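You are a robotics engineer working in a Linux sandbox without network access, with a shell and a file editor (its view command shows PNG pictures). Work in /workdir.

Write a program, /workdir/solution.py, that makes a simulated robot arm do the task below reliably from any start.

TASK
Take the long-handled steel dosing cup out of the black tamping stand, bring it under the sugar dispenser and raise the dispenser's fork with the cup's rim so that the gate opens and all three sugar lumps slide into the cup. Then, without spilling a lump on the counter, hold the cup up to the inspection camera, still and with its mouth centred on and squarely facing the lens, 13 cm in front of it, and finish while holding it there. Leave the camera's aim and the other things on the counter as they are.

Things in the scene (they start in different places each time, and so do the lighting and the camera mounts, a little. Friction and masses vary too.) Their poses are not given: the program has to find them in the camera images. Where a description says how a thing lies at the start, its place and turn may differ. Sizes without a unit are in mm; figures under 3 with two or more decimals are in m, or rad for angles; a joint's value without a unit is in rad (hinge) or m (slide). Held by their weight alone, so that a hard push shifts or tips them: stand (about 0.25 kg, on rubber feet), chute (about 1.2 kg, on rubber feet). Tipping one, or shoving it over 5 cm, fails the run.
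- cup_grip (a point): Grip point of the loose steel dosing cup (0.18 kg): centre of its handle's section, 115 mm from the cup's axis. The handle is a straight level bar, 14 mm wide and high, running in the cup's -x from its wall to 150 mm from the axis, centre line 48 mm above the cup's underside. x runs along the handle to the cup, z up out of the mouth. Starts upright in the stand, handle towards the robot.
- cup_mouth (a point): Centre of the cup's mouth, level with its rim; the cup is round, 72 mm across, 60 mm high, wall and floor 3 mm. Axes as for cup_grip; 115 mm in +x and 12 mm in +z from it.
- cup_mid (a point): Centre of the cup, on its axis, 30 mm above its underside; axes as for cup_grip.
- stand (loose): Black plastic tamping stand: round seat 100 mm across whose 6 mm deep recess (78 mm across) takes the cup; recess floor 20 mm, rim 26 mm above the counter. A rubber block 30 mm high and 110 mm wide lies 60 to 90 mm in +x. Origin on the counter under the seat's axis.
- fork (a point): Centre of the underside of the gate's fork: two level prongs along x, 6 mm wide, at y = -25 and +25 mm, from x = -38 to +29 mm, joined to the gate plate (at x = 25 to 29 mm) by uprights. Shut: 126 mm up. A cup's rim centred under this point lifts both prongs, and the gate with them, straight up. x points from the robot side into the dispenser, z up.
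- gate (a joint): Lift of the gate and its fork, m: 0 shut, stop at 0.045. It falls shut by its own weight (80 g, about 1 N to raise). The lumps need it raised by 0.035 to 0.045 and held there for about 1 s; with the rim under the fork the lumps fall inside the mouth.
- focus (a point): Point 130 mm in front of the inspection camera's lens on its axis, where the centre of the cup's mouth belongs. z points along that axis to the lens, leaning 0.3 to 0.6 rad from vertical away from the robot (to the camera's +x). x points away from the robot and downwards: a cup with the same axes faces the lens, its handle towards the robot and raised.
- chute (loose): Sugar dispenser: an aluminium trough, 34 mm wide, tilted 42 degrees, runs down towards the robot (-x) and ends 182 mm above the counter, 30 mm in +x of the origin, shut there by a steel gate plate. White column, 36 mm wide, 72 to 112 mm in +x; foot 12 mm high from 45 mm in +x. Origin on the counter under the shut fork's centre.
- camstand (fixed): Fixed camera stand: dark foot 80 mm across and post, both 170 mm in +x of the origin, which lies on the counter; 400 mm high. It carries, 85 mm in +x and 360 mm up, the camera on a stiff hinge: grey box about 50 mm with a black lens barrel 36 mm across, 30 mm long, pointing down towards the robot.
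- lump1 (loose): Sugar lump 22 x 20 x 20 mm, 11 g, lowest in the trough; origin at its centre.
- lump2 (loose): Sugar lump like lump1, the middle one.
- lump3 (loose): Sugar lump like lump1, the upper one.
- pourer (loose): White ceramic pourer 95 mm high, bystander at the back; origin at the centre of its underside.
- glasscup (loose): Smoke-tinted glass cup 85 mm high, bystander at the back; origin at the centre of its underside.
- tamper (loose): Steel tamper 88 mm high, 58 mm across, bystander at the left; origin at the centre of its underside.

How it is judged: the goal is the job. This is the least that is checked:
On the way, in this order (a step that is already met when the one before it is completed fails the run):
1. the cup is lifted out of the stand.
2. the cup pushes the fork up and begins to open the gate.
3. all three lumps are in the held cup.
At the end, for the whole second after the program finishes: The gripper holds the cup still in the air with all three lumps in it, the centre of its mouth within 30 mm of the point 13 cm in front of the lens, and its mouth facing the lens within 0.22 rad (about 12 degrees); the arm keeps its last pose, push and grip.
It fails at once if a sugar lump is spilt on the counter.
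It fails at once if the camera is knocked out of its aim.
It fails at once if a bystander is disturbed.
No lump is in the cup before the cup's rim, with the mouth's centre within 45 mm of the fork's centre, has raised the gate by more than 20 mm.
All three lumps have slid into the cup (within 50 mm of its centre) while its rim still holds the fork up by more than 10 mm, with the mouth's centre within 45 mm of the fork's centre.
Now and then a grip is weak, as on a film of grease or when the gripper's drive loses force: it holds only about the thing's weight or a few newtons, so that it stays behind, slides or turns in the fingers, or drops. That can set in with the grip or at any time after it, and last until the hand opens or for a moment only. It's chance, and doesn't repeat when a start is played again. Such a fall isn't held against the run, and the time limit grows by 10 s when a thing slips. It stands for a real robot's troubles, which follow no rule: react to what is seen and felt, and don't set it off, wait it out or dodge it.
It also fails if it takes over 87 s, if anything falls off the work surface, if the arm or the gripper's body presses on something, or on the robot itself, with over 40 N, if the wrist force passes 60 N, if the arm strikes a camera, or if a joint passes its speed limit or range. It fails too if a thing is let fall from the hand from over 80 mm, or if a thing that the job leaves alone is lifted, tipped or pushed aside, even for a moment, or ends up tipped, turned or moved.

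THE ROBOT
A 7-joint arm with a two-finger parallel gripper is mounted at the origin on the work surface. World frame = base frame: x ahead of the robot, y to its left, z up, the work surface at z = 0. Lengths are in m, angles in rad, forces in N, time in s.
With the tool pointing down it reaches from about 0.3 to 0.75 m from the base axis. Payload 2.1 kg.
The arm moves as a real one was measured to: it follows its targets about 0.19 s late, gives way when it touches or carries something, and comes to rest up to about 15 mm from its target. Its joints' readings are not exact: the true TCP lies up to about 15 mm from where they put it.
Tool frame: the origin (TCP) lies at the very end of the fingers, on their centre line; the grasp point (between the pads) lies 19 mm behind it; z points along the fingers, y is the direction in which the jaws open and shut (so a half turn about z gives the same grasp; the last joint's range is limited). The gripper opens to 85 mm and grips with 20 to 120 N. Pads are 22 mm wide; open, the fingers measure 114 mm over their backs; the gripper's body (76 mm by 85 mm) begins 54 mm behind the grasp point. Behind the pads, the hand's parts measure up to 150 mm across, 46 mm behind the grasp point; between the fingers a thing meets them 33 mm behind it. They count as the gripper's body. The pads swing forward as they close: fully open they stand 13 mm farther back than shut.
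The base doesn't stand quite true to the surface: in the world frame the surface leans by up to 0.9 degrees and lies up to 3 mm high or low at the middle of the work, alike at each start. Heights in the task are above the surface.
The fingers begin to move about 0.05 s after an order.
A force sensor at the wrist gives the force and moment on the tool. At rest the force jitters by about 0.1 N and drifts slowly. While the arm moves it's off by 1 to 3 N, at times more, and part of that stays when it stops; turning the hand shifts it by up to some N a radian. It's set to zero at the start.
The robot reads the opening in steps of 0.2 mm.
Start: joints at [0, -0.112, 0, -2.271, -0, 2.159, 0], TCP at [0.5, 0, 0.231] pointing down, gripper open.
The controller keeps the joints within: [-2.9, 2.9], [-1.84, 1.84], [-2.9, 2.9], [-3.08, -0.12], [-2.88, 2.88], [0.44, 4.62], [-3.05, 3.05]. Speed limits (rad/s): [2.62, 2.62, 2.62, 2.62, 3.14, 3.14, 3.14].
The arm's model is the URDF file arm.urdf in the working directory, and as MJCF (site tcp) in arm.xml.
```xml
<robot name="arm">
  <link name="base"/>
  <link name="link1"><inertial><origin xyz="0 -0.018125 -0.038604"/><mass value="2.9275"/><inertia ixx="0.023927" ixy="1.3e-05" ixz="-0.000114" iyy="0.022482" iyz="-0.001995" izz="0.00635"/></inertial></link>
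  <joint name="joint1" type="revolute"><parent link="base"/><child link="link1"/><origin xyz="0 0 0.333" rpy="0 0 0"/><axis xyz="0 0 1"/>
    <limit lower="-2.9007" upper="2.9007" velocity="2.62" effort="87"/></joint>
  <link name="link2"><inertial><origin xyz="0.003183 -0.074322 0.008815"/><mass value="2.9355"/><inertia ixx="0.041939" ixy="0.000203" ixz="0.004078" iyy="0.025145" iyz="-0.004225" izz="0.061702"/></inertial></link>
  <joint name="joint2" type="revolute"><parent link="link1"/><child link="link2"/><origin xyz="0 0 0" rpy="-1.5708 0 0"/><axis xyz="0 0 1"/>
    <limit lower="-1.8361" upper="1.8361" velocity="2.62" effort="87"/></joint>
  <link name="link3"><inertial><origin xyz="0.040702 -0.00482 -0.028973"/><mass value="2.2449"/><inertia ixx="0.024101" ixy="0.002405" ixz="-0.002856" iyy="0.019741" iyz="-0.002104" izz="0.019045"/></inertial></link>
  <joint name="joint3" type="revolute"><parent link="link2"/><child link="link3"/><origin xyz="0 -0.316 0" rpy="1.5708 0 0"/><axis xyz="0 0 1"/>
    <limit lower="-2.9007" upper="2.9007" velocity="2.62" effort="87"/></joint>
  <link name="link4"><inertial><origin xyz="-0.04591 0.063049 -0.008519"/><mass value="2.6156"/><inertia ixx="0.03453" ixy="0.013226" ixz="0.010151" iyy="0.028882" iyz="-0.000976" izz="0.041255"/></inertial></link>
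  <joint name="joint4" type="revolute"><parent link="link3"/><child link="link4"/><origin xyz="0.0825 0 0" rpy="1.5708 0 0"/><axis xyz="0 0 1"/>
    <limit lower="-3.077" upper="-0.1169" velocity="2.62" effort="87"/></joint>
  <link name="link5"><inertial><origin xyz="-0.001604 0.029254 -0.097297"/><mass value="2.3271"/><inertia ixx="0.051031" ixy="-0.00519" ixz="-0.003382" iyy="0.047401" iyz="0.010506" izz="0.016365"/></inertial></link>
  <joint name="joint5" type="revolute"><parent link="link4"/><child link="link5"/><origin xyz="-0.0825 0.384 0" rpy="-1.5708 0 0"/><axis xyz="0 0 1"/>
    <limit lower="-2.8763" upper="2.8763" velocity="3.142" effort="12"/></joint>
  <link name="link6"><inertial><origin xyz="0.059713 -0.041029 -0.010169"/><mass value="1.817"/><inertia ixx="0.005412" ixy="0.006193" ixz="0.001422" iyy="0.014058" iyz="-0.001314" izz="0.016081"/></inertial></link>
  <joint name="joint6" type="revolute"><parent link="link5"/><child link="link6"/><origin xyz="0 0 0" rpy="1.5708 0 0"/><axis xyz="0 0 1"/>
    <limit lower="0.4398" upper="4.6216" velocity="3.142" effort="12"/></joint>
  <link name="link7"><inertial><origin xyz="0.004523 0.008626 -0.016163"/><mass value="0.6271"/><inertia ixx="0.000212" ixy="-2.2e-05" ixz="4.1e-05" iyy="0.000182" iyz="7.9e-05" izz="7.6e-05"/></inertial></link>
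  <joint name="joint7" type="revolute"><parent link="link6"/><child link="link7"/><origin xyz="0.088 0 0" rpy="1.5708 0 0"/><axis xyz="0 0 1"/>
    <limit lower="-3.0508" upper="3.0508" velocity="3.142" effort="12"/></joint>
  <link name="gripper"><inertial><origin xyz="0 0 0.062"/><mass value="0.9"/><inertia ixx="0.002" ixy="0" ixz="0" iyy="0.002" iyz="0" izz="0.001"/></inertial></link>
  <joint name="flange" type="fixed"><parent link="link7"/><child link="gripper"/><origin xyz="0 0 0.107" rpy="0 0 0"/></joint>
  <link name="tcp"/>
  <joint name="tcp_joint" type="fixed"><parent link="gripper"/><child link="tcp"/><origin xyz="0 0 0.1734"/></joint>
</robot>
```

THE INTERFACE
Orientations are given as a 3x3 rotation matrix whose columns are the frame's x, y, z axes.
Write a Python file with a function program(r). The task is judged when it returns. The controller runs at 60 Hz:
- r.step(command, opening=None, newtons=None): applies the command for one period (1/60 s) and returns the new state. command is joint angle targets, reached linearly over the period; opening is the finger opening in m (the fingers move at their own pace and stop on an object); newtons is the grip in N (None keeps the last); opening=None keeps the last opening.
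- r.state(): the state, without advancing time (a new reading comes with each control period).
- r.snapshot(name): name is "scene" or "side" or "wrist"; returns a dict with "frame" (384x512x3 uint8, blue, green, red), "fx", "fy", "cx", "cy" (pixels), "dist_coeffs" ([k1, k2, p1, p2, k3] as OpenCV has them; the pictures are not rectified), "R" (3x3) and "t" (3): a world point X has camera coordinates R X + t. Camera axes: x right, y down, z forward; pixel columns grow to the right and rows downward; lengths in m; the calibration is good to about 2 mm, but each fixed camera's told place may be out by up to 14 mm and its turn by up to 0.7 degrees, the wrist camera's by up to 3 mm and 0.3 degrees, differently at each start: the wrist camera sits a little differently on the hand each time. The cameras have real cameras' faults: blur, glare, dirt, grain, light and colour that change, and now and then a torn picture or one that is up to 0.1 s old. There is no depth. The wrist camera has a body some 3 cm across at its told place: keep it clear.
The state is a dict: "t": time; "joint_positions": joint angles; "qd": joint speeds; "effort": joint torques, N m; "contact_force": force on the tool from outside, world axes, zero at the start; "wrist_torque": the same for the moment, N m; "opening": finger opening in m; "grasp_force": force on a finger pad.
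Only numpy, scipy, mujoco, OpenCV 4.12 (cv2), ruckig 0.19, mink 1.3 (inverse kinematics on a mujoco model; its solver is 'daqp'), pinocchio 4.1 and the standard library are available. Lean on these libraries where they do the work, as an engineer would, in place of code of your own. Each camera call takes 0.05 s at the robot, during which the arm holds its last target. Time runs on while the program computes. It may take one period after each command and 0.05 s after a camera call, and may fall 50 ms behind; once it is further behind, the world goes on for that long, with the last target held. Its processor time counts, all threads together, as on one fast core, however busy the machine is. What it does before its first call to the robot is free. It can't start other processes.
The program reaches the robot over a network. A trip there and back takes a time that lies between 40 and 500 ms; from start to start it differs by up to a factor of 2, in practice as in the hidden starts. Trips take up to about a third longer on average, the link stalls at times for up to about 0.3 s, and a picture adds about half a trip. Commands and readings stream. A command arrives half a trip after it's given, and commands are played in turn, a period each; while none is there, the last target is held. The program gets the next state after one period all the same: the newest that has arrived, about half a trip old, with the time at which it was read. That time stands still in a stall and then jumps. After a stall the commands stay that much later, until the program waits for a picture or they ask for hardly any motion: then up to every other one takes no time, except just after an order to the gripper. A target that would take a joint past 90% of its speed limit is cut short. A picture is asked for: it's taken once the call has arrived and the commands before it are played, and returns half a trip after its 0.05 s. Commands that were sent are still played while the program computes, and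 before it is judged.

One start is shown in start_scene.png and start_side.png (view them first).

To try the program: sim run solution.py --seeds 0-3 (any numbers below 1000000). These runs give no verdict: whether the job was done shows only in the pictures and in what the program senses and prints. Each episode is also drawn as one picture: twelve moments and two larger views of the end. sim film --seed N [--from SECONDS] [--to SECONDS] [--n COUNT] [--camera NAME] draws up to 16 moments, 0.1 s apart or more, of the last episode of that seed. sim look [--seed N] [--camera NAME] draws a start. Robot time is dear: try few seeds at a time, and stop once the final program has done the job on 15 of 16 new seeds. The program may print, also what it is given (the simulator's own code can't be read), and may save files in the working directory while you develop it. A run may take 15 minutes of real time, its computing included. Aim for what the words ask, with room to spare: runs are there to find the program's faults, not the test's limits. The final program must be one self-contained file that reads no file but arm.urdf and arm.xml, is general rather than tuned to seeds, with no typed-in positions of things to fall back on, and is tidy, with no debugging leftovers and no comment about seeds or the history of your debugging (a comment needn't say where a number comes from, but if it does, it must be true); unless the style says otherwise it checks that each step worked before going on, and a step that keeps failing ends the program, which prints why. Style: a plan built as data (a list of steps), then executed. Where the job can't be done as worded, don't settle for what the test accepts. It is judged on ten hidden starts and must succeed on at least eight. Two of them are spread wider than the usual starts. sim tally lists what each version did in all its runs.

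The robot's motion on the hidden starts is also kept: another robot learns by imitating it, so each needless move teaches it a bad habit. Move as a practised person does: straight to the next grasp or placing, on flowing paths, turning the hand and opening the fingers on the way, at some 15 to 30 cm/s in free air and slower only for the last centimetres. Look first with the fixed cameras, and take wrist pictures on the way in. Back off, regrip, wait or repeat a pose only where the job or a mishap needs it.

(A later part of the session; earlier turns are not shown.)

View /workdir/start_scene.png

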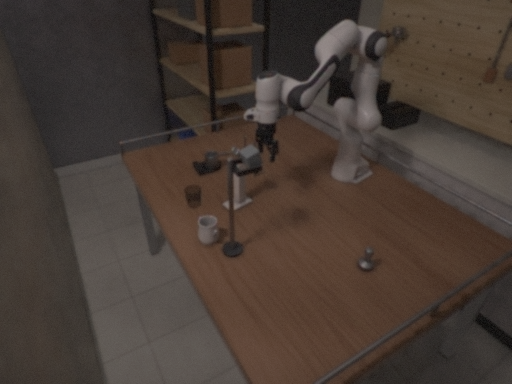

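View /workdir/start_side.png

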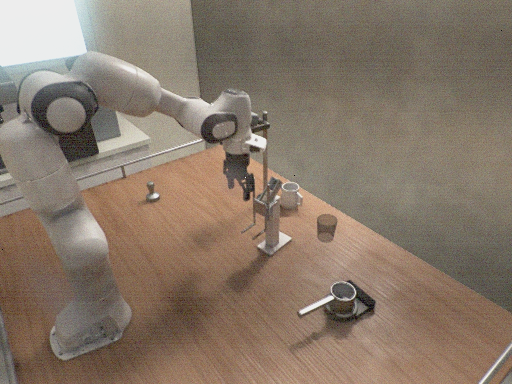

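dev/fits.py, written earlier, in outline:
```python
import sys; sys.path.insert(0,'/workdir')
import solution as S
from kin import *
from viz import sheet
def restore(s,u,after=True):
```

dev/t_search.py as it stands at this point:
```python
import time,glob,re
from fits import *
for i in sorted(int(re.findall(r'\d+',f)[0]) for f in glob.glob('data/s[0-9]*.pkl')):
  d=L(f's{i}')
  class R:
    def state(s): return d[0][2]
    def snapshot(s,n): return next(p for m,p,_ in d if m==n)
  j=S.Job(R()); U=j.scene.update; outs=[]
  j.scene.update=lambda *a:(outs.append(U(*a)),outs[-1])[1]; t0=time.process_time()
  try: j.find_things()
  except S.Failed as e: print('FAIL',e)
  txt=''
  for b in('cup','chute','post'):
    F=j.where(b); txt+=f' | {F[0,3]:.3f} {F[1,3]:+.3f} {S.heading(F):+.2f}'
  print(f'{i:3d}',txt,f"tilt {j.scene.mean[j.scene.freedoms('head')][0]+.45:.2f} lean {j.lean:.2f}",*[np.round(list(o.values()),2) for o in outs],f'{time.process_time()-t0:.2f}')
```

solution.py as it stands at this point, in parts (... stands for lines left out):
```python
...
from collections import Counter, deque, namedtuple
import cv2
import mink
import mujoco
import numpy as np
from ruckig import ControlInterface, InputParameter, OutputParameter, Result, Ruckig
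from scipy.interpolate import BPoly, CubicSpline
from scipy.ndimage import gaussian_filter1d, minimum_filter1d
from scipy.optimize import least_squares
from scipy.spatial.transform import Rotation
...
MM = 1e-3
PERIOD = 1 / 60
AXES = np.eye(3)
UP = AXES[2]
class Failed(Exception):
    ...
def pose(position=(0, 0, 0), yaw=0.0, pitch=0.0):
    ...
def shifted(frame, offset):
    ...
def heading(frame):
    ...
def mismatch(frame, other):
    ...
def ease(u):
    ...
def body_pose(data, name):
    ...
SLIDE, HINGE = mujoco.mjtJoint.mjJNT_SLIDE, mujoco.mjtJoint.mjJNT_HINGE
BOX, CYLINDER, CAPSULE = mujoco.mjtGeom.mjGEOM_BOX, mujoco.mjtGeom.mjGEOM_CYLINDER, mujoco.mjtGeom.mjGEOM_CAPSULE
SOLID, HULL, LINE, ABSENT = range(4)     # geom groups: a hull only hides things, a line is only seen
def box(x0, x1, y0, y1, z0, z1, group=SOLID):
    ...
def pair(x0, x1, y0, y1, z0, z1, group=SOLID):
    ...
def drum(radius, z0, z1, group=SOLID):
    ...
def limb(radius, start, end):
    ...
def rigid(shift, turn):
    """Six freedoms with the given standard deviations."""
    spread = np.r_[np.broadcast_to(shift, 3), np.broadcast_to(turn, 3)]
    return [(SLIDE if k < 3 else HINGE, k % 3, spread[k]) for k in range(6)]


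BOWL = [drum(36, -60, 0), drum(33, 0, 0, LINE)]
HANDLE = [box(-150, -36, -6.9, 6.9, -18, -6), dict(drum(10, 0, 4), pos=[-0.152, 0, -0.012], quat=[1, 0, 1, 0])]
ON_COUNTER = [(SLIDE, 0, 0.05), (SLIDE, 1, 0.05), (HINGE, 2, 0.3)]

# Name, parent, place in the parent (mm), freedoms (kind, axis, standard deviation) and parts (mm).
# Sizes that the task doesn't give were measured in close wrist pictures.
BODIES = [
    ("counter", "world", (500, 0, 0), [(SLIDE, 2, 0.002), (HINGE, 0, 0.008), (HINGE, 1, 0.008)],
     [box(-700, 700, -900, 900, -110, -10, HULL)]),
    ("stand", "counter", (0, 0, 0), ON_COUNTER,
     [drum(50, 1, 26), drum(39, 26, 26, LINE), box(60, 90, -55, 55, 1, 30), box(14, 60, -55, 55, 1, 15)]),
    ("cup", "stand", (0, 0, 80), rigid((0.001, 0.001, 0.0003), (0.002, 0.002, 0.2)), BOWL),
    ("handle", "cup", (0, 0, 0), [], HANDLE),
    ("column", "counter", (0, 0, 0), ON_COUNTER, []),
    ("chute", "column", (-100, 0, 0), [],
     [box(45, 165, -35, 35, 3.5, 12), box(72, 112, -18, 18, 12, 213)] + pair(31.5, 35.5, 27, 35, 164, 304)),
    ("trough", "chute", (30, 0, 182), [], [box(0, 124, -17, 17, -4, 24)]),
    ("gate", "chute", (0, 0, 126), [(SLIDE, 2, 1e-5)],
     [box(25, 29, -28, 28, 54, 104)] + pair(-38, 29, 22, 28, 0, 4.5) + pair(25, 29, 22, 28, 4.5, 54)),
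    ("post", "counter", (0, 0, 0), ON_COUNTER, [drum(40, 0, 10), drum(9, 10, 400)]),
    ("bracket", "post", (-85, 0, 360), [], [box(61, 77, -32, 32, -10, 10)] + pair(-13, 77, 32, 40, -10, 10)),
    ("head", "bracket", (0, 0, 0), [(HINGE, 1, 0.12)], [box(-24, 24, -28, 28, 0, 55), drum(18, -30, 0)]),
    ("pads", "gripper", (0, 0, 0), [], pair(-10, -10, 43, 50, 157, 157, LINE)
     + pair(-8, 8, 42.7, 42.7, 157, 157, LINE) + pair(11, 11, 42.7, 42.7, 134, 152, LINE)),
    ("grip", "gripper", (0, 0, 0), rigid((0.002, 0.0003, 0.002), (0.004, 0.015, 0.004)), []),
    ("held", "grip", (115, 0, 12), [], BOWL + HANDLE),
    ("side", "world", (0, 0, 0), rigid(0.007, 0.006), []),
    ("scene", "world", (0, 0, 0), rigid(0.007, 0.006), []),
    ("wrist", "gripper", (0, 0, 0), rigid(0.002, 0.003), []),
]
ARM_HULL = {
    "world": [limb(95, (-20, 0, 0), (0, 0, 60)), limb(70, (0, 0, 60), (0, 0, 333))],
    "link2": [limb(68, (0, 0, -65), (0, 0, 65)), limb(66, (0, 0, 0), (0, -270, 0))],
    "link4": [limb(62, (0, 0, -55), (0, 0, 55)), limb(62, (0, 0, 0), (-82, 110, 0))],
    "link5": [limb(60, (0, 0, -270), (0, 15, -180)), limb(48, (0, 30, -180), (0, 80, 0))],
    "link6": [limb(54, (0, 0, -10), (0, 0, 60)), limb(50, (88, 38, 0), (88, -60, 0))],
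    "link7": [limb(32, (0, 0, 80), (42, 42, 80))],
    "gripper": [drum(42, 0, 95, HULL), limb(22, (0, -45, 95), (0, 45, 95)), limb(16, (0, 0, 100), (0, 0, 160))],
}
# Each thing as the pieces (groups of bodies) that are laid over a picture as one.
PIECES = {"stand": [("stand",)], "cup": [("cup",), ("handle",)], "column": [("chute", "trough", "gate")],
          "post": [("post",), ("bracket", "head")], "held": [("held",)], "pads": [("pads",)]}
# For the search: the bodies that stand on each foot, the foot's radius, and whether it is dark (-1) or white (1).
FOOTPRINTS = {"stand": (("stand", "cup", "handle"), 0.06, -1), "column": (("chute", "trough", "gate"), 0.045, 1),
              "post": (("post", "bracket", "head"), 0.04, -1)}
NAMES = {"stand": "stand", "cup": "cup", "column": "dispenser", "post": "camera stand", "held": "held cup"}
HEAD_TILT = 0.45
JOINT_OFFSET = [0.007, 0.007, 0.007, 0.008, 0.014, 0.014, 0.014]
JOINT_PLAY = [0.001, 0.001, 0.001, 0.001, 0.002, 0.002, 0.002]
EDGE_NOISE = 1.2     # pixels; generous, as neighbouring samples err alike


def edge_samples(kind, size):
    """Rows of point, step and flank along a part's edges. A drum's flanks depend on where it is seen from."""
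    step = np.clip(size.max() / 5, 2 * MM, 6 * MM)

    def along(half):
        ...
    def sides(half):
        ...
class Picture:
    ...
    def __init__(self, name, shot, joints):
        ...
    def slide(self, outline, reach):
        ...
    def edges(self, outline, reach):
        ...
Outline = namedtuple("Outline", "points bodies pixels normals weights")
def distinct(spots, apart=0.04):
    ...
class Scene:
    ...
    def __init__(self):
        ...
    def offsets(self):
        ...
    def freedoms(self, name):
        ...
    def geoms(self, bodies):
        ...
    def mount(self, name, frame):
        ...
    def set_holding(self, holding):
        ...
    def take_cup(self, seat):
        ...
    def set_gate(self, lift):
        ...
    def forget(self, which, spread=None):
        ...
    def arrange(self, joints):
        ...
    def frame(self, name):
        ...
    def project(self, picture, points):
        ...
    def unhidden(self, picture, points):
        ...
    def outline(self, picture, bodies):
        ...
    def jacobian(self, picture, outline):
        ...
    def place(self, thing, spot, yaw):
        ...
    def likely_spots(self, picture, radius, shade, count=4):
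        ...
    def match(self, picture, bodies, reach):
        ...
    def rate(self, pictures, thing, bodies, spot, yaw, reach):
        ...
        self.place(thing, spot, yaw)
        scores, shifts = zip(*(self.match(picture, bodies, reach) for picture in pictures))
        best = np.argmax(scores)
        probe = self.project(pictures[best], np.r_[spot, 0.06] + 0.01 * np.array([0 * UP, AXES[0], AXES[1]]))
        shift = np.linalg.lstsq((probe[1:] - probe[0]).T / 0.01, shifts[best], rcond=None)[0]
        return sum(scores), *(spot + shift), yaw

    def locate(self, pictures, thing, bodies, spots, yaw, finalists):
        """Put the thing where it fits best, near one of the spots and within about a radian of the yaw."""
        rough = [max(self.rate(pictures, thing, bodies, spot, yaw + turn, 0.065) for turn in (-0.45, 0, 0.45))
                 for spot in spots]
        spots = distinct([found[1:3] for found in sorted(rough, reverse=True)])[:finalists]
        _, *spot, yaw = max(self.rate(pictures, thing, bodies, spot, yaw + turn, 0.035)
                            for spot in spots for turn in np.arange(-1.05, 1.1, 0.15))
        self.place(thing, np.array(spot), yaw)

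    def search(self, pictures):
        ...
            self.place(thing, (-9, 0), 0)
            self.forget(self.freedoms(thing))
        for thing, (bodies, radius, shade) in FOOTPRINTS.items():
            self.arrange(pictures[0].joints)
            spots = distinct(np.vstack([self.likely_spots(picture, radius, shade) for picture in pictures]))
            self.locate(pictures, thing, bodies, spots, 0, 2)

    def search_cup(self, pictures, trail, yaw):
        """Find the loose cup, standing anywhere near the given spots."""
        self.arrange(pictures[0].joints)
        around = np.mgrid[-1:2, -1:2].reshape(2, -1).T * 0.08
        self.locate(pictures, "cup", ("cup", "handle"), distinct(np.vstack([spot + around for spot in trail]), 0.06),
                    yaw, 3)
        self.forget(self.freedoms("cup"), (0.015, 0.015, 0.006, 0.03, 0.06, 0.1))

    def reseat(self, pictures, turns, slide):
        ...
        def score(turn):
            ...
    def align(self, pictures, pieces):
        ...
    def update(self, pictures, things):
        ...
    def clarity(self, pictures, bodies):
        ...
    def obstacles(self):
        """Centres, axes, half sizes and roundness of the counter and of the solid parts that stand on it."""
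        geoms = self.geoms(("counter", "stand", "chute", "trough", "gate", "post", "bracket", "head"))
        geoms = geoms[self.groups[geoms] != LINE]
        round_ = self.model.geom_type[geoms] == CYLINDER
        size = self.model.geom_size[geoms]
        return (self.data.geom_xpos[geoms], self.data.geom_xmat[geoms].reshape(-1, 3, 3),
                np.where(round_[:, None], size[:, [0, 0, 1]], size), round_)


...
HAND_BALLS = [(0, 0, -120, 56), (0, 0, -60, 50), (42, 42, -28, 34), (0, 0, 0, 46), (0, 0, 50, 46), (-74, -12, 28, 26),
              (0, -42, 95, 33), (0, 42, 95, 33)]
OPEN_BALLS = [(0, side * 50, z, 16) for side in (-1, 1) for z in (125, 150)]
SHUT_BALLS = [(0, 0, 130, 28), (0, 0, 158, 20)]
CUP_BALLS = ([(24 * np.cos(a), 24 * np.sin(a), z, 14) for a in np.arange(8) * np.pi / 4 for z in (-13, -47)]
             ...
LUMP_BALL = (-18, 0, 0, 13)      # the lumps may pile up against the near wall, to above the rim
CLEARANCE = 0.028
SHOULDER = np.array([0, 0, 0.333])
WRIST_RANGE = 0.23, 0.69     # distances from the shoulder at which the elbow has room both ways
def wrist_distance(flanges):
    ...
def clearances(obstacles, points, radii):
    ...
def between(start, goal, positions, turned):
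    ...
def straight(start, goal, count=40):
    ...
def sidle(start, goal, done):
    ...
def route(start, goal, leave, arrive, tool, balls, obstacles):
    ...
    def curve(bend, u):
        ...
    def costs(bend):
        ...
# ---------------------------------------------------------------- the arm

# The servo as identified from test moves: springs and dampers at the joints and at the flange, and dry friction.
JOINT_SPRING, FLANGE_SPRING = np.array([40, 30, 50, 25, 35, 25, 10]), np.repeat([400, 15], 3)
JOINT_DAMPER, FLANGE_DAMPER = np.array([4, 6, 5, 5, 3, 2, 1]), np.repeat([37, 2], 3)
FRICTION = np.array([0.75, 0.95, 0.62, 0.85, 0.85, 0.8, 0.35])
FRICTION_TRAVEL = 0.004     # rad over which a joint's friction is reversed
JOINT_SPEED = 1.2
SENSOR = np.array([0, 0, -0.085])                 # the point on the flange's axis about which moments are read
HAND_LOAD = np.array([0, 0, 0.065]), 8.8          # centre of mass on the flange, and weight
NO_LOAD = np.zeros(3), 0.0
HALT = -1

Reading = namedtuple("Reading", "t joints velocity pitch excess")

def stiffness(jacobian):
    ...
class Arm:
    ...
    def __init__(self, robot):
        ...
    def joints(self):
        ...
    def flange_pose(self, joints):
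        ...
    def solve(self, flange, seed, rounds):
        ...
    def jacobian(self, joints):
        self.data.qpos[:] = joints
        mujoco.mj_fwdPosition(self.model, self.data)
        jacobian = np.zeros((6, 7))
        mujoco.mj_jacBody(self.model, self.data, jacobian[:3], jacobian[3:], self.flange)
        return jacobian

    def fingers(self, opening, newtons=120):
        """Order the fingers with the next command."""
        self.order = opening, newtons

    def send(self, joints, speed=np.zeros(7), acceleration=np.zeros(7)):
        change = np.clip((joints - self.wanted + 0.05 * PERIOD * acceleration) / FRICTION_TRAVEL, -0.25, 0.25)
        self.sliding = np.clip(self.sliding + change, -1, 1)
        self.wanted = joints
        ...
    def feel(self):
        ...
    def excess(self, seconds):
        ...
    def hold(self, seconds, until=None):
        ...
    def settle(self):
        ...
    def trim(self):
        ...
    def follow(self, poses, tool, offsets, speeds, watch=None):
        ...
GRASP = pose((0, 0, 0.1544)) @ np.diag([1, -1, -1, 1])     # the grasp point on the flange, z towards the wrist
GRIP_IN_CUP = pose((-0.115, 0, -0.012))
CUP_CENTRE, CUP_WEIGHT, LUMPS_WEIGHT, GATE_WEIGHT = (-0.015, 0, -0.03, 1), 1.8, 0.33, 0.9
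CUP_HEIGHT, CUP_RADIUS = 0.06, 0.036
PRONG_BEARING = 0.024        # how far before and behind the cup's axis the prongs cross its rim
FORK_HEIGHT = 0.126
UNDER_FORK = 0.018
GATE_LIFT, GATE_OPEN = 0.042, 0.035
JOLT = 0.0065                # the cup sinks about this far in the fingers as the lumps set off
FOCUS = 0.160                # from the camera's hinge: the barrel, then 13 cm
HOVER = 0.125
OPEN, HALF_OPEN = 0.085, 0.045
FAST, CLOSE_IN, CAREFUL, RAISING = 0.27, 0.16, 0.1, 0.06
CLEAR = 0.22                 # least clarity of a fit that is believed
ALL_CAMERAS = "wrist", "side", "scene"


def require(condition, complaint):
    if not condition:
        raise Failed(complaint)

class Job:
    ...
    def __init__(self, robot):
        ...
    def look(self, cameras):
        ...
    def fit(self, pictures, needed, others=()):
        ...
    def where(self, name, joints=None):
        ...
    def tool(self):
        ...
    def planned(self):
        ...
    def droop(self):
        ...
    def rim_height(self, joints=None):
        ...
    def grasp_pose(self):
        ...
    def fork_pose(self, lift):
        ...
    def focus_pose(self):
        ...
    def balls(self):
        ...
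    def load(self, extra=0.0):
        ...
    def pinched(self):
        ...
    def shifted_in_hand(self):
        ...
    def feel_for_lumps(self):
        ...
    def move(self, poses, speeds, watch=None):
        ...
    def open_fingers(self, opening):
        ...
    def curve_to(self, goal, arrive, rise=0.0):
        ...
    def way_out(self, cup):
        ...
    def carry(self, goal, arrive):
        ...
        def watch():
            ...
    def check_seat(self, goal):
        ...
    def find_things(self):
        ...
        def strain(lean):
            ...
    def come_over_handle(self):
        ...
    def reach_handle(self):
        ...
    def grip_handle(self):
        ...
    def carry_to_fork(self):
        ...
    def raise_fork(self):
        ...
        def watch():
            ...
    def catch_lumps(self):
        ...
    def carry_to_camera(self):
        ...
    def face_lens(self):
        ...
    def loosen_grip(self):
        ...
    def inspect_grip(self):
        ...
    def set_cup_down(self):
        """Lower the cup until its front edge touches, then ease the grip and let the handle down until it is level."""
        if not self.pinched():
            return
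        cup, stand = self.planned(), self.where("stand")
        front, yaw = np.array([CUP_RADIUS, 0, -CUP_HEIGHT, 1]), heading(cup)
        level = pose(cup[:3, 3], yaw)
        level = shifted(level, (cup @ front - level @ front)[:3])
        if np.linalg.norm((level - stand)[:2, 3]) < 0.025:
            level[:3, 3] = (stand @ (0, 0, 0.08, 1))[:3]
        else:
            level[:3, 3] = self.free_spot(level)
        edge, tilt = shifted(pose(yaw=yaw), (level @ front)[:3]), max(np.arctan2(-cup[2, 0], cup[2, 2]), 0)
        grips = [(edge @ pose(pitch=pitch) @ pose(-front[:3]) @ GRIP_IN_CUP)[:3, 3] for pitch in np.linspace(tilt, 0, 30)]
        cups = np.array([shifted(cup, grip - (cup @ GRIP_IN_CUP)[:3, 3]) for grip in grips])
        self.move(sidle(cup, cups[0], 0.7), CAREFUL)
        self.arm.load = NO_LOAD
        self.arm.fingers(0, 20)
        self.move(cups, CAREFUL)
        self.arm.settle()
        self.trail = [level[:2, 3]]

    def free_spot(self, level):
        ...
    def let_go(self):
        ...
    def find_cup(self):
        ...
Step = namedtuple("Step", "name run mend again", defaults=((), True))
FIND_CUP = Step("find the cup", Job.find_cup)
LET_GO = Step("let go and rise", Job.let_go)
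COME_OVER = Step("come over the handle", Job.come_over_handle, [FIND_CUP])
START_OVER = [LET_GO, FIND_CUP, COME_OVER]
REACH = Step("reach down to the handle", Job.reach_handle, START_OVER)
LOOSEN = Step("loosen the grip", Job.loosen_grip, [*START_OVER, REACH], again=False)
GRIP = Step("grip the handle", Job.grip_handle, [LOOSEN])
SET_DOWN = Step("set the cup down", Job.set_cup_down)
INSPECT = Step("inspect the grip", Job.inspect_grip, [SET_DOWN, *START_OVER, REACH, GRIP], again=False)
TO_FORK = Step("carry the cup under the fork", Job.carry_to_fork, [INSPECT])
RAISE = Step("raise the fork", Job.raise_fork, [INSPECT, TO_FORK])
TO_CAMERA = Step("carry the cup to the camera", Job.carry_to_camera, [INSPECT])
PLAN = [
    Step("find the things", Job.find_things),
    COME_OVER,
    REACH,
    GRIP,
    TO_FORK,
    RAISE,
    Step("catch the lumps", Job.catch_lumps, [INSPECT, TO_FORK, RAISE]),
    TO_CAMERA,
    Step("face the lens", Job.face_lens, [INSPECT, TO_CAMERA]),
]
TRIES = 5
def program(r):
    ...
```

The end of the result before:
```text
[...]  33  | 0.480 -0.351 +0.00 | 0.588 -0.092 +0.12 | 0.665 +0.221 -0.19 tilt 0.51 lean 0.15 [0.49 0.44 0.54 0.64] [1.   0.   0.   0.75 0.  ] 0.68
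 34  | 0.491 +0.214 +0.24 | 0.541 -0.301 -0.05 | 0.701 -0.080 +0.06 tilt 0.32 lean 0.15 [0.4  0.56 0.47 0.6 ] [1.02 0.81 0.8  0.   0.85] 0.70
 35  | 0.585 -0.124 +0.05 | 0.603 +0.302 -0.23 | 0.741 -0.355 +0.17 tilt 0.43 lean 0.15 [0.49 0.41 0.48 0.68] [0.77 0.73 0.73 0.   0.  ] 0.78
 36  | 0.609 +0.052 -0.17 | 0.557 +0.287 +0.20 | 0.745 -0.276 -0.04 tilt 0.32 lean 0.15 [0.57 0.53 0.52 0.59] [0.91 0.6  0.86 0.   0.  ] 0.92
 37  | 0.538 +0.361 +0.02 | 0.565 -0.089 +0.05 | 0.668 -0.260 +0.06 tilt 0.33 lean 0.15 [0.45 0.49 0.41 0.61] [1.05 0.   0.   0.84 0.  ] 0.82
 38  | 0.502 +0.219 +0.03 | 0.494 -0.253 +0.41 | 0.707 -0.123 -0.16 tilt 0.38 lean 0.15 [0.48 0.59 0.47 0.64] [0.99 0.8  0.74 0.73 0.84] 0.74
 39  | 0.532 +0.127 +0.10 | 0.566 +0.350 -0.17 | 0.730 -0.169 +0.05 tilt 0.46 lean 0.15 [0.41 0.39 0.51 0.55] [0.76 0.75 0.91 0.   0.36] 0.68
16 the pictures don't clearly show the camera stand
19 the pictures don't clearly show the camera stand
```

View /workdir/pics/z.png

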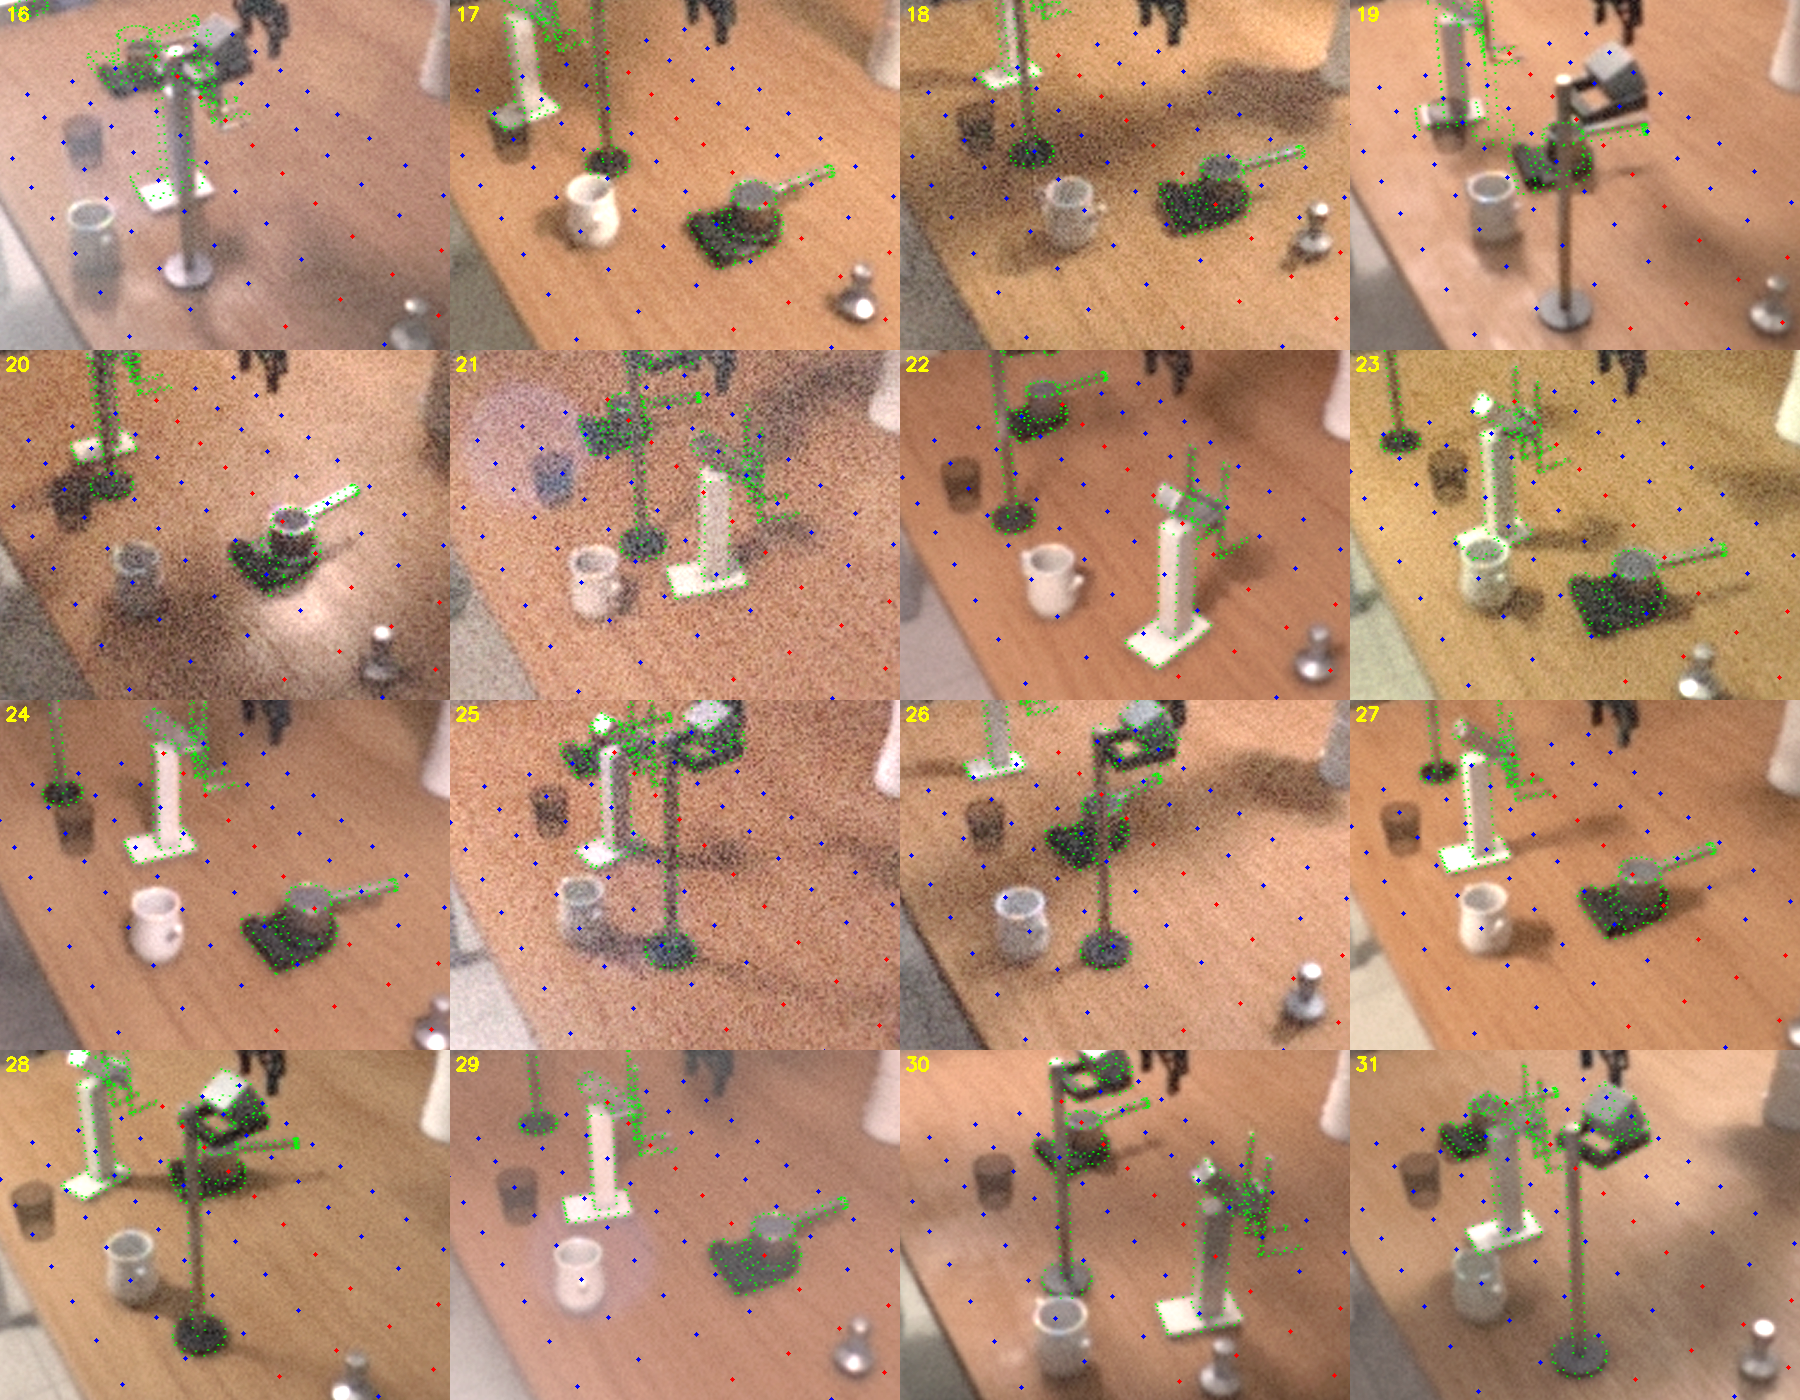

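```bash
cd /workdir && export OMP_NUM_THREADS=1 OPENBLAS_NUM_THREADS=1; python - <<'E'
import sys; sys.path.insert(0,'dev')
from fits import *
ims=[]
for seed,cam,c,half in (('r0','wrist',(330,270),50),('r9','wrist',(405,200),50),('r0','side',(197,187),16),('r9','side',(188,178),16)):
    d=L(seed); shot=[p for n,p,_ in d['pics'] if n==cam][-1]; k=450/2/half; A=np.float32([[k,0,225-k*c[0]],[0,k,225-k*c[1]]])
    ims.append(cv2.warpAffine(shot['frame'],A,(450,450),flags=cv2.INTER_CUBIC))
for seed,xy in (('s18',(.40,.39)),('s22',(.5,.56)),('s29',(.5,.5)),('s31',(.5,.56))):
    d=L(seed); shot=[p for n,p,_ in d if n=='scene'][-1]; X=shot['R']@np.r_[xy,.04]+shot['t']; c=X[:2]/X[2]*shot['fx']+(shot['cx'],shot['cy']); half=28; k=450/2/half; A=np.float32([[k,0,225-k*c[0]],[0,k,225-k*c[1]]])
    ims.append(cv2.warpAffine(shot['frame'],A,(450,450),flags=cv2.INTER_CUBIC)); print(shot['fx']/X[2]*k/1000,'px/mm',shot['R']@[0,0,1])
sheet('pics/z.png',ims,4)
E
```

View /workdir/pics/z.png

```text
2.137124236795319 px/mm [-0.0068 -0.8278 -0.561 ]
2.405666256766892 px/mm [-0.0033 -0.8329 -0.5534]
2.3424278476464764 px/mm [ 0.0035 -0.8327 -0.5536]
2.436983978873572 px/mm [-0.0192 -0.8227 -0.5682]
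```

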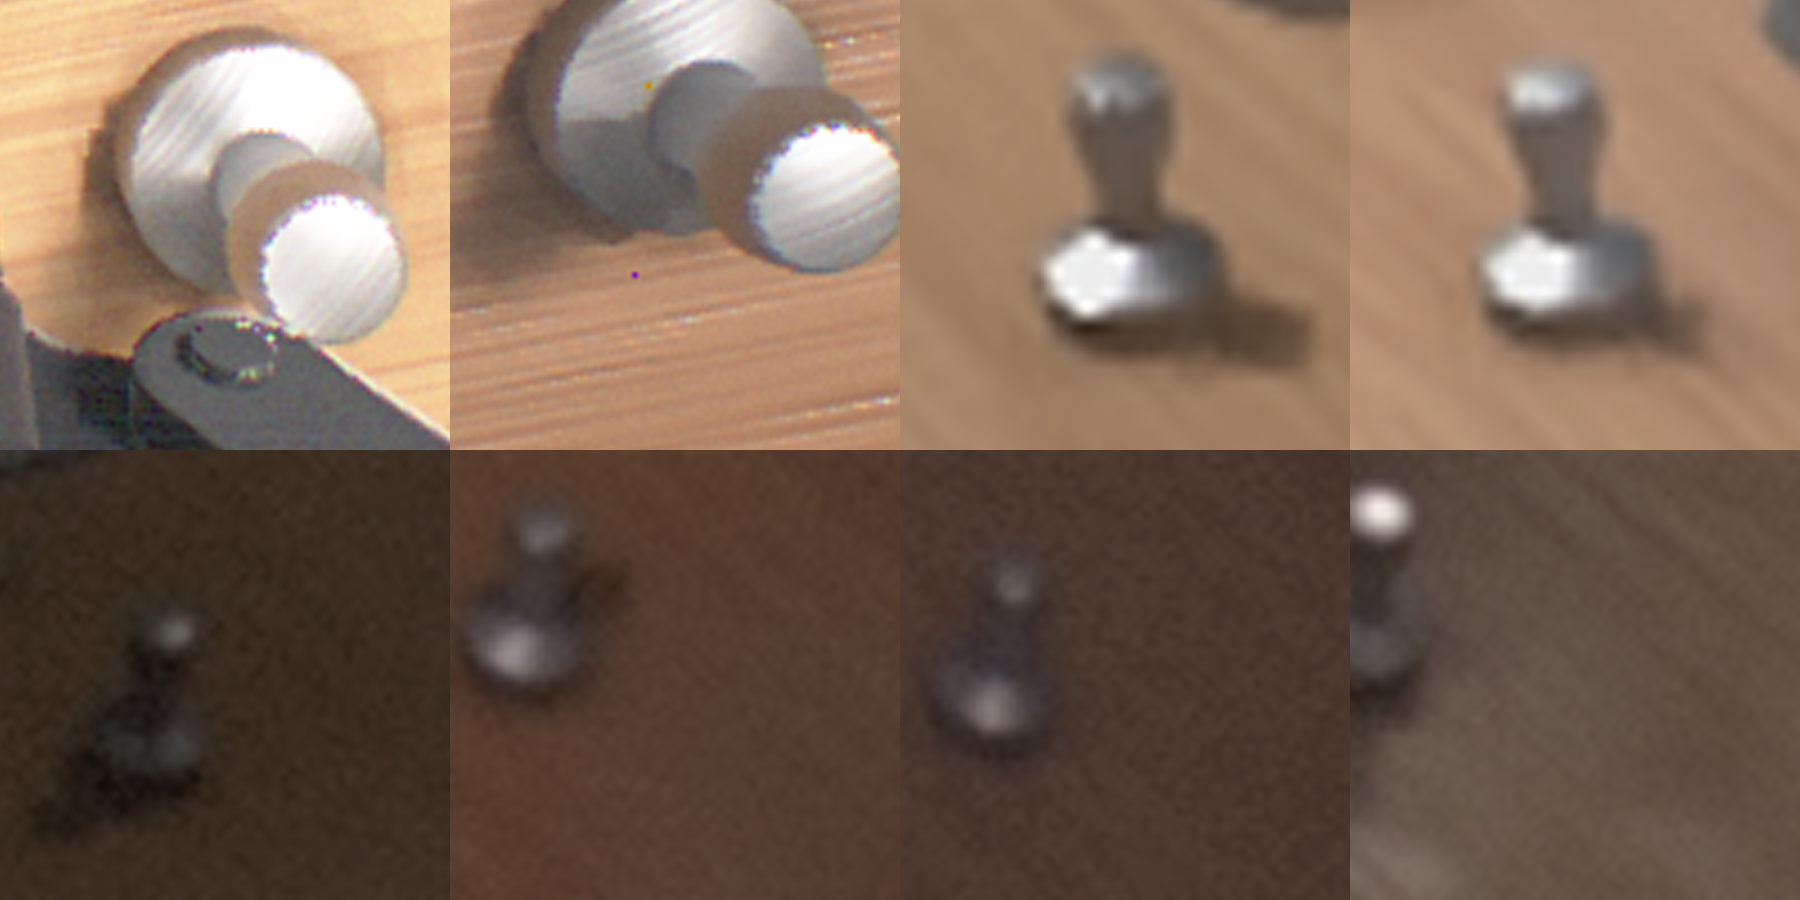

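```bash
cd /workdir && python - <<'E'
s=open('solution.py').read()
def rep(a,b,n=1):
    global s
    assert s.count(a)==n,(a,s.count(a)); s=s.replace(a,b)
rep('''    ("pads", "gripper",''','''    ("tamper", "counter", (0, 0, 0), ON_COUNTER, [drum(29, 0, 12), drum(11, 12, 62), drum(15, 62, 86)]),
    ("pads", "gripper",''')
rep('''"held": [("held",)], "pads": [("pads",)]}''','''"tamper": [("tamper",)], "held": [("held",)],
          "pads": [("pads",)]}''')
rep('''"post": (("post", "bracket", "head"), 0.04, -1)}
''','''"post": (("post", "bracket", "head"), 0.04, -1), "tamper": (("tamper",), 0.03, 0)}
EVERYWHERE = [(x, y) for x in np.arange(0.3, 1, 0.09) for y in np.arange(-0.72, 0.73, 0.09) if np.hypot(x, y) < 1]
NOWHERE = (-9, 0)
''')
rep('''EDGE_NOISE = 1.2 ''','''CLEAR, SURE = 0.22, 0.3     # clarity of a fit that is believed, and of one that ends a search
EDGE_NOISE = 1.2 ''')
rep('''CLEAR = 0.22                 # least clarity of a fit that is believed
''','')
a=s.index("    def locate(self"); b=s.index("    def search_cup(")
s=s[:a]+'''    def locate(self, pictures, thing, bodies, spots, yaw):
        """Put the thing where it fits best, near one of the spots and within about a radian of the yaw."""
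        coarse, fine = ([0], [0]) if thing == "tamper" else ((-0.45, 0, 0.45), np.arange(-1.05, 1.1, 0.15))
        rough = [max(self.rate(pictures, thing, bodies, spot, yaw + turn, 0.065) for turn in coarse) for spot in spots]
        spots = distinct([found[1:3] for found in sorted(rough, reverse=True)])[:2 + len(spots) // 20]
        _, *spot, yaw = max(self.rate(pictures, thing, bodies, spot, yaw + turn, 0.035)
                            for spot in spots for turn in fine)
        self.place(thing, np.array(spot), yaw)

    def try_fit(self, pictures, thing):
        """The thing's clarity once it is fitted. Only its own place is kept from that fit."""
        mean, cov, own = self.mean.copy(), self.cov.copy(), self.freedoms(thing)
        clarity = self.update(pictures, (thing,))[thing]
        mean[own] = self.mean[own]
        self.mean, self.cov = mean, cov
        return clarity

    def search(self, pictures):
        """Find the things on the counter: where their feet's colours show, and failing that, anywhere."""
        for thing in FOOTPRINTS:
            self.place(thing, NOWHERE, 0)
            self.forget(self.freedoms(thing))
        for thing, (bodies, radius, shade) in FOOTPRINTS.items():
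            self.arrange(pictures[0].joints)
            likely = distinct(np.vstack([self.likely_spots(picture, radius, shade) for picture in pictures]))
            for spots in (likely, np.array(EVERYWHERE)):
                self.locate(pictures, thing, bodies, spots, 0)
                if self.try_fit(pictures, thing) > SURE:
                    break

'''+s[b:]
rep('''        self.locate(pictures, "cup", ("cup", "handle"), distinct(np.vstack([spot + around for spot in trail]), 0.06),
                    yaw, 3)
''','''        spots = distinct(np.vstack([spot + around for spot in trail]), 0.06)
        self.locate(pictures, "cup", ("cup", "handle"), spots, yaw)
''')
rep('''"post", "bracket", "head"))
        geoms = geoms[''','''"post", "bracket", "head", "tamper"))
        geoms = geoms[''')
rep("self.arm.fingers(0, 20)","self.arm.fingers(EASED)")
rep("OPEN, HALF_OPEN = 0.085, 0.045","OPEN, HALF_OPEN, EASED = 0.085, 0.045, 0.0135")
rep('''    def fingers(self, opening, newtons=120):
        """Order the fingers with the next command."""
        self.order = opening, newtons''','''    def fingers(self, opening):
        """Order the fingers with the next command."""
        self.order = opening, GRIP_FORCE''')
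rep("JOINT_SPEED = 1.2\n","JOINT_SPEED, GRIP_FORCE = 1.2, 120\n")
open('solution.py','w').write(s)
E
cat > dev/t_search.py <<'E'
import time,glob,re,sys
from fits import *
if len(sys.argv)>2: S.SURE=float(sys.argv[2])
for i in (map(int,sys.argv[1].split(',')) if len(sys.argv)>1 and sys.argv[1] else sorted(int(re.findall(r'\d+',f)[0]) for f in glob.glob('data/s[0-9]*.pkl'))):
  d=L(f's{i}')
  class R:
    def state(s): return d[0][2]
    def snapshot(s,n): return next(p for m,p,_ in d if m==n)
  j=S.Job(R()); U=j.scene.update; outs=[]
  j.scene.update=lambda *a:(outs.append(U(*a)),outs[-1])[1]; t0=time.process_time()
  try: j.find_things()
  except S.Failed as e: print('FAIL',e)
  txt=''
  for b in('cup','chute','post','tamper'):
    F=j.where(b); txt+=f' | {F[0,3]:.3f} {F[1,3]:+.3f}'+(f' {S.heading(F):+.2f}' if b!='tamper' else '')
  print(f'{i:3d}',txt,f"tilt {j.scene.mean[j.scene.freedoms('head')][0]+.45:.2f}",*[f'{list(o)[0][0]}{list(o.values())[0]:.2f}' if len(o)==1 else np.round(list(o.values()),2) for o in outs[:-1]],f'{time.process_time()-t0:.2f}')
E
export OMP_NUM_THREADS=1 OPENBLAS_NUM_THREADS=1; python dev/t_search.py
```

```text
  0  | 0.549 -0.246 -0.10 | 0.556 -0.001 +0.31 | 0.722 +0.278 -0.18 | 0.532 +0.403 tilt 0.46 s0.48 c0.43 p0.50 t0.41 [0.55 0.48 0.5  0.56] 0.75
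  1  | 0.621 -0.058 +0.09 | 0.625 -0.272 +0.08 | 0.804 +0.274 -0.00 | 0.583 +0.435 tilt 0.55 s0.45 c0.49 p0.51 t0.47 [0.51 0.49 0.51 0.68] 0.86
  2  | 0.486 +0.338 +0.00 | 0.613 -0.033 -0.53 | 0.657 -0.262 -0.16 | 0.586 +0.514 tilt 0.35 s0.50 c0.47 p0.47 t0.40 [0.52 0.48 0.47 0.62] 0.75
  3  | 0.579 -0.089 -0.03 | 0.646 -0.255 -0.14 | 0.747 +0.199 -0.01 | 0.598 +0.506 tilt 0.48 s0.49 c0.49 p0.55 t0.22 t0.46 [0.53 0.49 0.55 0.58] 1.10
  4  | 0.612 +0.261 -0.01 | 0.599 -0.035 +0.25 | 0.780 -0.338 -0.00 | 0.520 +0.494 tilt 0.40 s0.35 c0.35 p0.38 t0.43 [0.34 0.36 0.38 0.5 ] 0.73
  5  | 0.583 -0.339 -0.15 | 0.633 +0.252 -0.16 | 0.753 -0.091 -0.14 | 0.501 +0.509 tilt 0.30 s0.54 c0.38 p0.50 t0.41 [0.52 0.38 0.49 0.64] 0.74
  6  | 0.572 -0.259 -0.17 | 0.608 +0.269 -0.08 | 0.762 +0.093 +0.13 | 0.532 +0.514 tilt 0.49 s0.54 c0.42 p0.48 t0.51 [0.58 0.4  0.47 0.64] 0.77
  7  | 0.538 -0.292 +0.06 | 0.487 +0.008 -0.05 | 0.691 +0.318 -0.06 | 0.485 +0.617 tilt 0.46 s0.52 c0.44 p0.43 t0.42 [0.55 0.48 0.42 0.53] 0.79
  8  | 0.590 +0.269 +0.09 | 0.582 -0.310 +0.14 | 0.799 -0.089 -0.08 | 0.609 +0.498 tilt 0.43 s0.43 c0.40 p0.43 t0.49 [0.43 0.45 0.44 0.68] 0.80
  9  | 0.505 -0.248 +0.14 | 0.636 +0.049 +0.30 | 0.734 +0.314 -0.19 | 0.533 +0.513 tilt 0.41 s0.32 c0.46 p0.54 t0.38 [0.48 0.47 0.53 0.59] 0.80
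 10  | 0.625 -0.293 -0.32 | 0.632 -0.010 -0.07 | 0.836 +0.248 -0.07 | 0.588 +0.478 tilt 0.45 s0.35 c0.38 p0.48 t0.48 [0.48 0.44 0.47 0.54] 0.77
 11  | 0.601 -0.050 +0.39 | 0.604 +0.170 -0.25 | 0.773 -0.381 +0.00 | 0.585 +0.441 tilt 0.57 s0.33 c0.40 p0.49 t0.26 t0.43 [0.43 0.4  0.48 0.53] 1.03
 12  | 0.544 -0.184 -0.17 | 0.586 +0.017 +0.00 | 0.660 +0.424 +0.02 | 0.395 +0.567 tilt 0.39 s0.46 c0.43 p0.55 t0.44 [0.61 0.44 0.54 0.66] 0.78
 13  | 0.609 -0.329 -0.11 | 0.565 -0.078 -0.45 | 0.772 +0.283 +0.08 | 0.513 +0.552 tilt 0.34 s0.51 c0.49 p0.51 t0.44 [0.56 0.51 0.5  0.65] 0.80
 14  | 0.561 -0.100 +0.26 | 0.571 -0.307 +0.12 | 0.739 +0.157 -0.12 | 0.540 +0.517 tilt 0.53 s0.42 c0.52 p0.51 t0.45 [0.47 0.52 0.51 0.65] 0.84
 15  | 0.510 +0.384 -0.27 | 0.586 -0.209 +0.37 | 0.669 +0.069 +0.13 | 0.434 +0.599 tilt 0.55 s0.45 c0.52 p0.37 t0.28 t0.45 [0.45 0.51 0.37 0.6 ] 1.29
 16  | 0.553 -0.391 -0.00 | 0.579 +0.023 -0.09 | 0.761 +0.202 +0.05 | 0.572 +0.520 tilt 0.46 s0.57 c0.41 p0.15 p0.41 t0.40 [0.6  0.48 0.41 0.63] 3.65
 17  | 0.560 +0.244 -0.03 | 0.646 -0.284 +0.13 | 0.682 -0.038 +0.00 | 0.526 +0.463 tilt 0.57 s0.41 c0.39 p0.44 t0.41 [0.41 0.39 0.44 0.6 ] 1.05
 18  | 0.496 +0.202 -0.12 | 0.525 -0.381 +0.06 | 0.709 -0.093 +0.09 | 0.437 +0.390 tilt 0.51 s0.44 c0.40 p0.48 t0.45 [0.41 0.44 0.48 0.63] 1.02
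 19  | 0.601 +0.017 -0.22 | 0.617 -0.206 -0.27 | 0.775 +0.323 +0.01 | 0.524 +0.494 tilt 0.47 s0.54 c0.54 p0.10 p0.52 t0.45 [0.59 0.54 0.51 0.57] 3.52
 20  | 0.539 +0.185 +0.18 | 0.576 -0.270 -0.13 | 0.718 -0.160 -0.08 | 0.581 +0.464 tilt 0.37 s0.41 c0.39 p0.37 t0.36 [0.4  0.44 0.36 0.63] 1.08
 21  | 0.523 -0.258 -0.33 | 0.522 +0.234 -0.29 | 0.670 +0.075 +0.05 | 0.427 +0.499 tilt 0.38 s0.36 c0.36 p0.39 t0.35 [0.37 0.36 0.4  0.51] 1.29
 22  | 0.563 -0.361 +0.02 | 0.571 +0.302 +0.26 | 0.764 -0.064 -0.16 | 0.528 +0.499 tilt 0.46 s0.56 c0.54 p0.58 t0.46 [0.59 0.53 0.57 0.63] 1.23
 23  | 0.611 +0.266 -0.17 | 0.638 +0.006 +0.15 | 0.786 -0.356 -0.04 | 0.617 +0.473 tilt 0.48 s0.42 c0.43 p0.51 t0.45 [0.43 0.43 0.51 0.54] 1.13
 24  | 0.552 +0.250 -0.17 | 0.557 -0.060 -0.13 | 0.760 -0.333 -0.06 | 0.783 +0.185 tilt 0.44 s0.53 c0.48 p0.50 t0.32 [0.53 0.48 0.5  0.66] 1.22
 25  | 0.528 -0.390 -0.04 | 0.564 -0.085 +0.16 | 0.701 +0.223 +0.14 | 0.476 +0.566 tilt 0.48 s0.49 c0.45 p0.41 t0.43 [0.54 0.45 0.39 0.6 ] 1.20
 26  | 0.575 -0.066 +0.26 | 0.543 -0.398 -0.12 | 0.717 +0.205 -0.10 | 0.535 +0.473 tilt 0.46 s0.42 c0.47 p0.45 t0.23 t0.52 [0.49 0.47 0.45 0.59] 1.64
 27  | 0.542 +0.181 +0.02 | 0.627 -0.070 -0.15 | 0.678 -0.404 -0.13 | 0.499 +0.559 tilt 0.30 s0.51 c0.46 p0.52 t0.47 [0.52 0.47 0.52 0.69] 1.40
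 28  | 0.532 -0.084 -0.35 | 0.639 -0.230 +0.33 | 0.762 +0.270 +0.15 | 0.703 -0.206 tilt 0.59 s0.52 c0.54 p0.47 t0.32 [0.58 0.53 0.47 0.6 ] 1.26
 29  | 0.503 +0.220 +0.02 | 0.591 -0.030 -0.31 | 0.670 -0.394 +0.05 | 0.527 +0.465 tilt 0.37 s0.50 c0.48 p0.47 t0.43 [0.49 0.48 0.47 0.64] 1.32
 30  | 0.551 -0.190 +0.10 | 0.503 +0.332 -0.25 | 0.748 +0.133 +0.04 | 0.648 +0.440 tilt 0.39 s0.51 c0.42 p0.50 t0.14 t0.48 [0.55 0.42 0.5  0.7 ] 1.69
 31  | 0.592 -0.293 -0.10 | 0.608 +0.023 -0.10 | 0.748 +0.327 +0.19 | 0.533 +0.481 tilt 0.50 s0.34 c0.41 p0.43 t0.28 t0.44 [0.46 0.42 0.47 0.59] 1.46
 32  | 0.587 +0.415 -0.22 | 0.660 -0.237 +0.48 | 0.799 +0.142 -0.00 | 0.606 +0.536 tilt 0.42 s0.52 c0.48 p0.55 t0.39 [0.53 0.51 0.55 0.62] 1.16
 33  | 0.483 -0.351 -0.00 | 0.591 -0.091 +0.11 | 0.668 +0.220 -0.18 | 0.580 +0.484 tilt 0.51 s0.42 c0.44 p0.54 t0.45 [0.49 0.44 0.54 0.64] 1.23
 34  | 0.493 +0.212 +0.23 | 0.541 -0.303 -0.05 | 0.702 -0.084 +0.06 | 0.557 +0.538 tilt 0.33 s0.42 c0.51 p0.47 t0.45 [0.43 0.56 0.47 0.59] 1.16
 35  | 0.585 -0.124 +0.05 | 0.602 +0.299 -0.21 | 0.741 -0.355 +0.17 | 0.549 +0.489 tilt 0.44 s0.48 c0.41 p0.48 t0.52 [0.49 0.41 0.48 0.68] 1.05
 36  | 0.609 +0.050 -0.20 | 0.557 +0.284 +0.20 | 0.745 -0.279 -0.04 | 0.519 +0.470 tilt 0.32 s0.56 c0.54 p0.52 t0.46 [0.57 0.53 0.52 0.57] 1.24
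 37  | 0.539 +0.362 +0.02 | 0.565 -0.088 +0.05 | 0.669 -0.260 +0.05 | 0.435 +0.598 tilt 0.33 s0.44 c0.48 p0.41 t0.42 [0.45 0.48 0.41 0.61] 1.09
 38  | 0.502 +0.219 +0.02 | 0.494 -0.253 +0.41 | 0.707 -0.123 -0.16 | 0.445 +0.361 tilt 0.38 s0.46 c0.57 p0.46 t0.44 [0.48 0.58 0.46 0.64] 1.24
 39  | 0.532 +0.127 +0.10 | 0.566 +0.350 -0.16 | 0.730 -0.168 +0.05 | 0.496 +0.485 tilt 0.46 s0.33 c0.39 p0.51 t0.45 [0.41 0.38 0.51 0.55] 1.20
```

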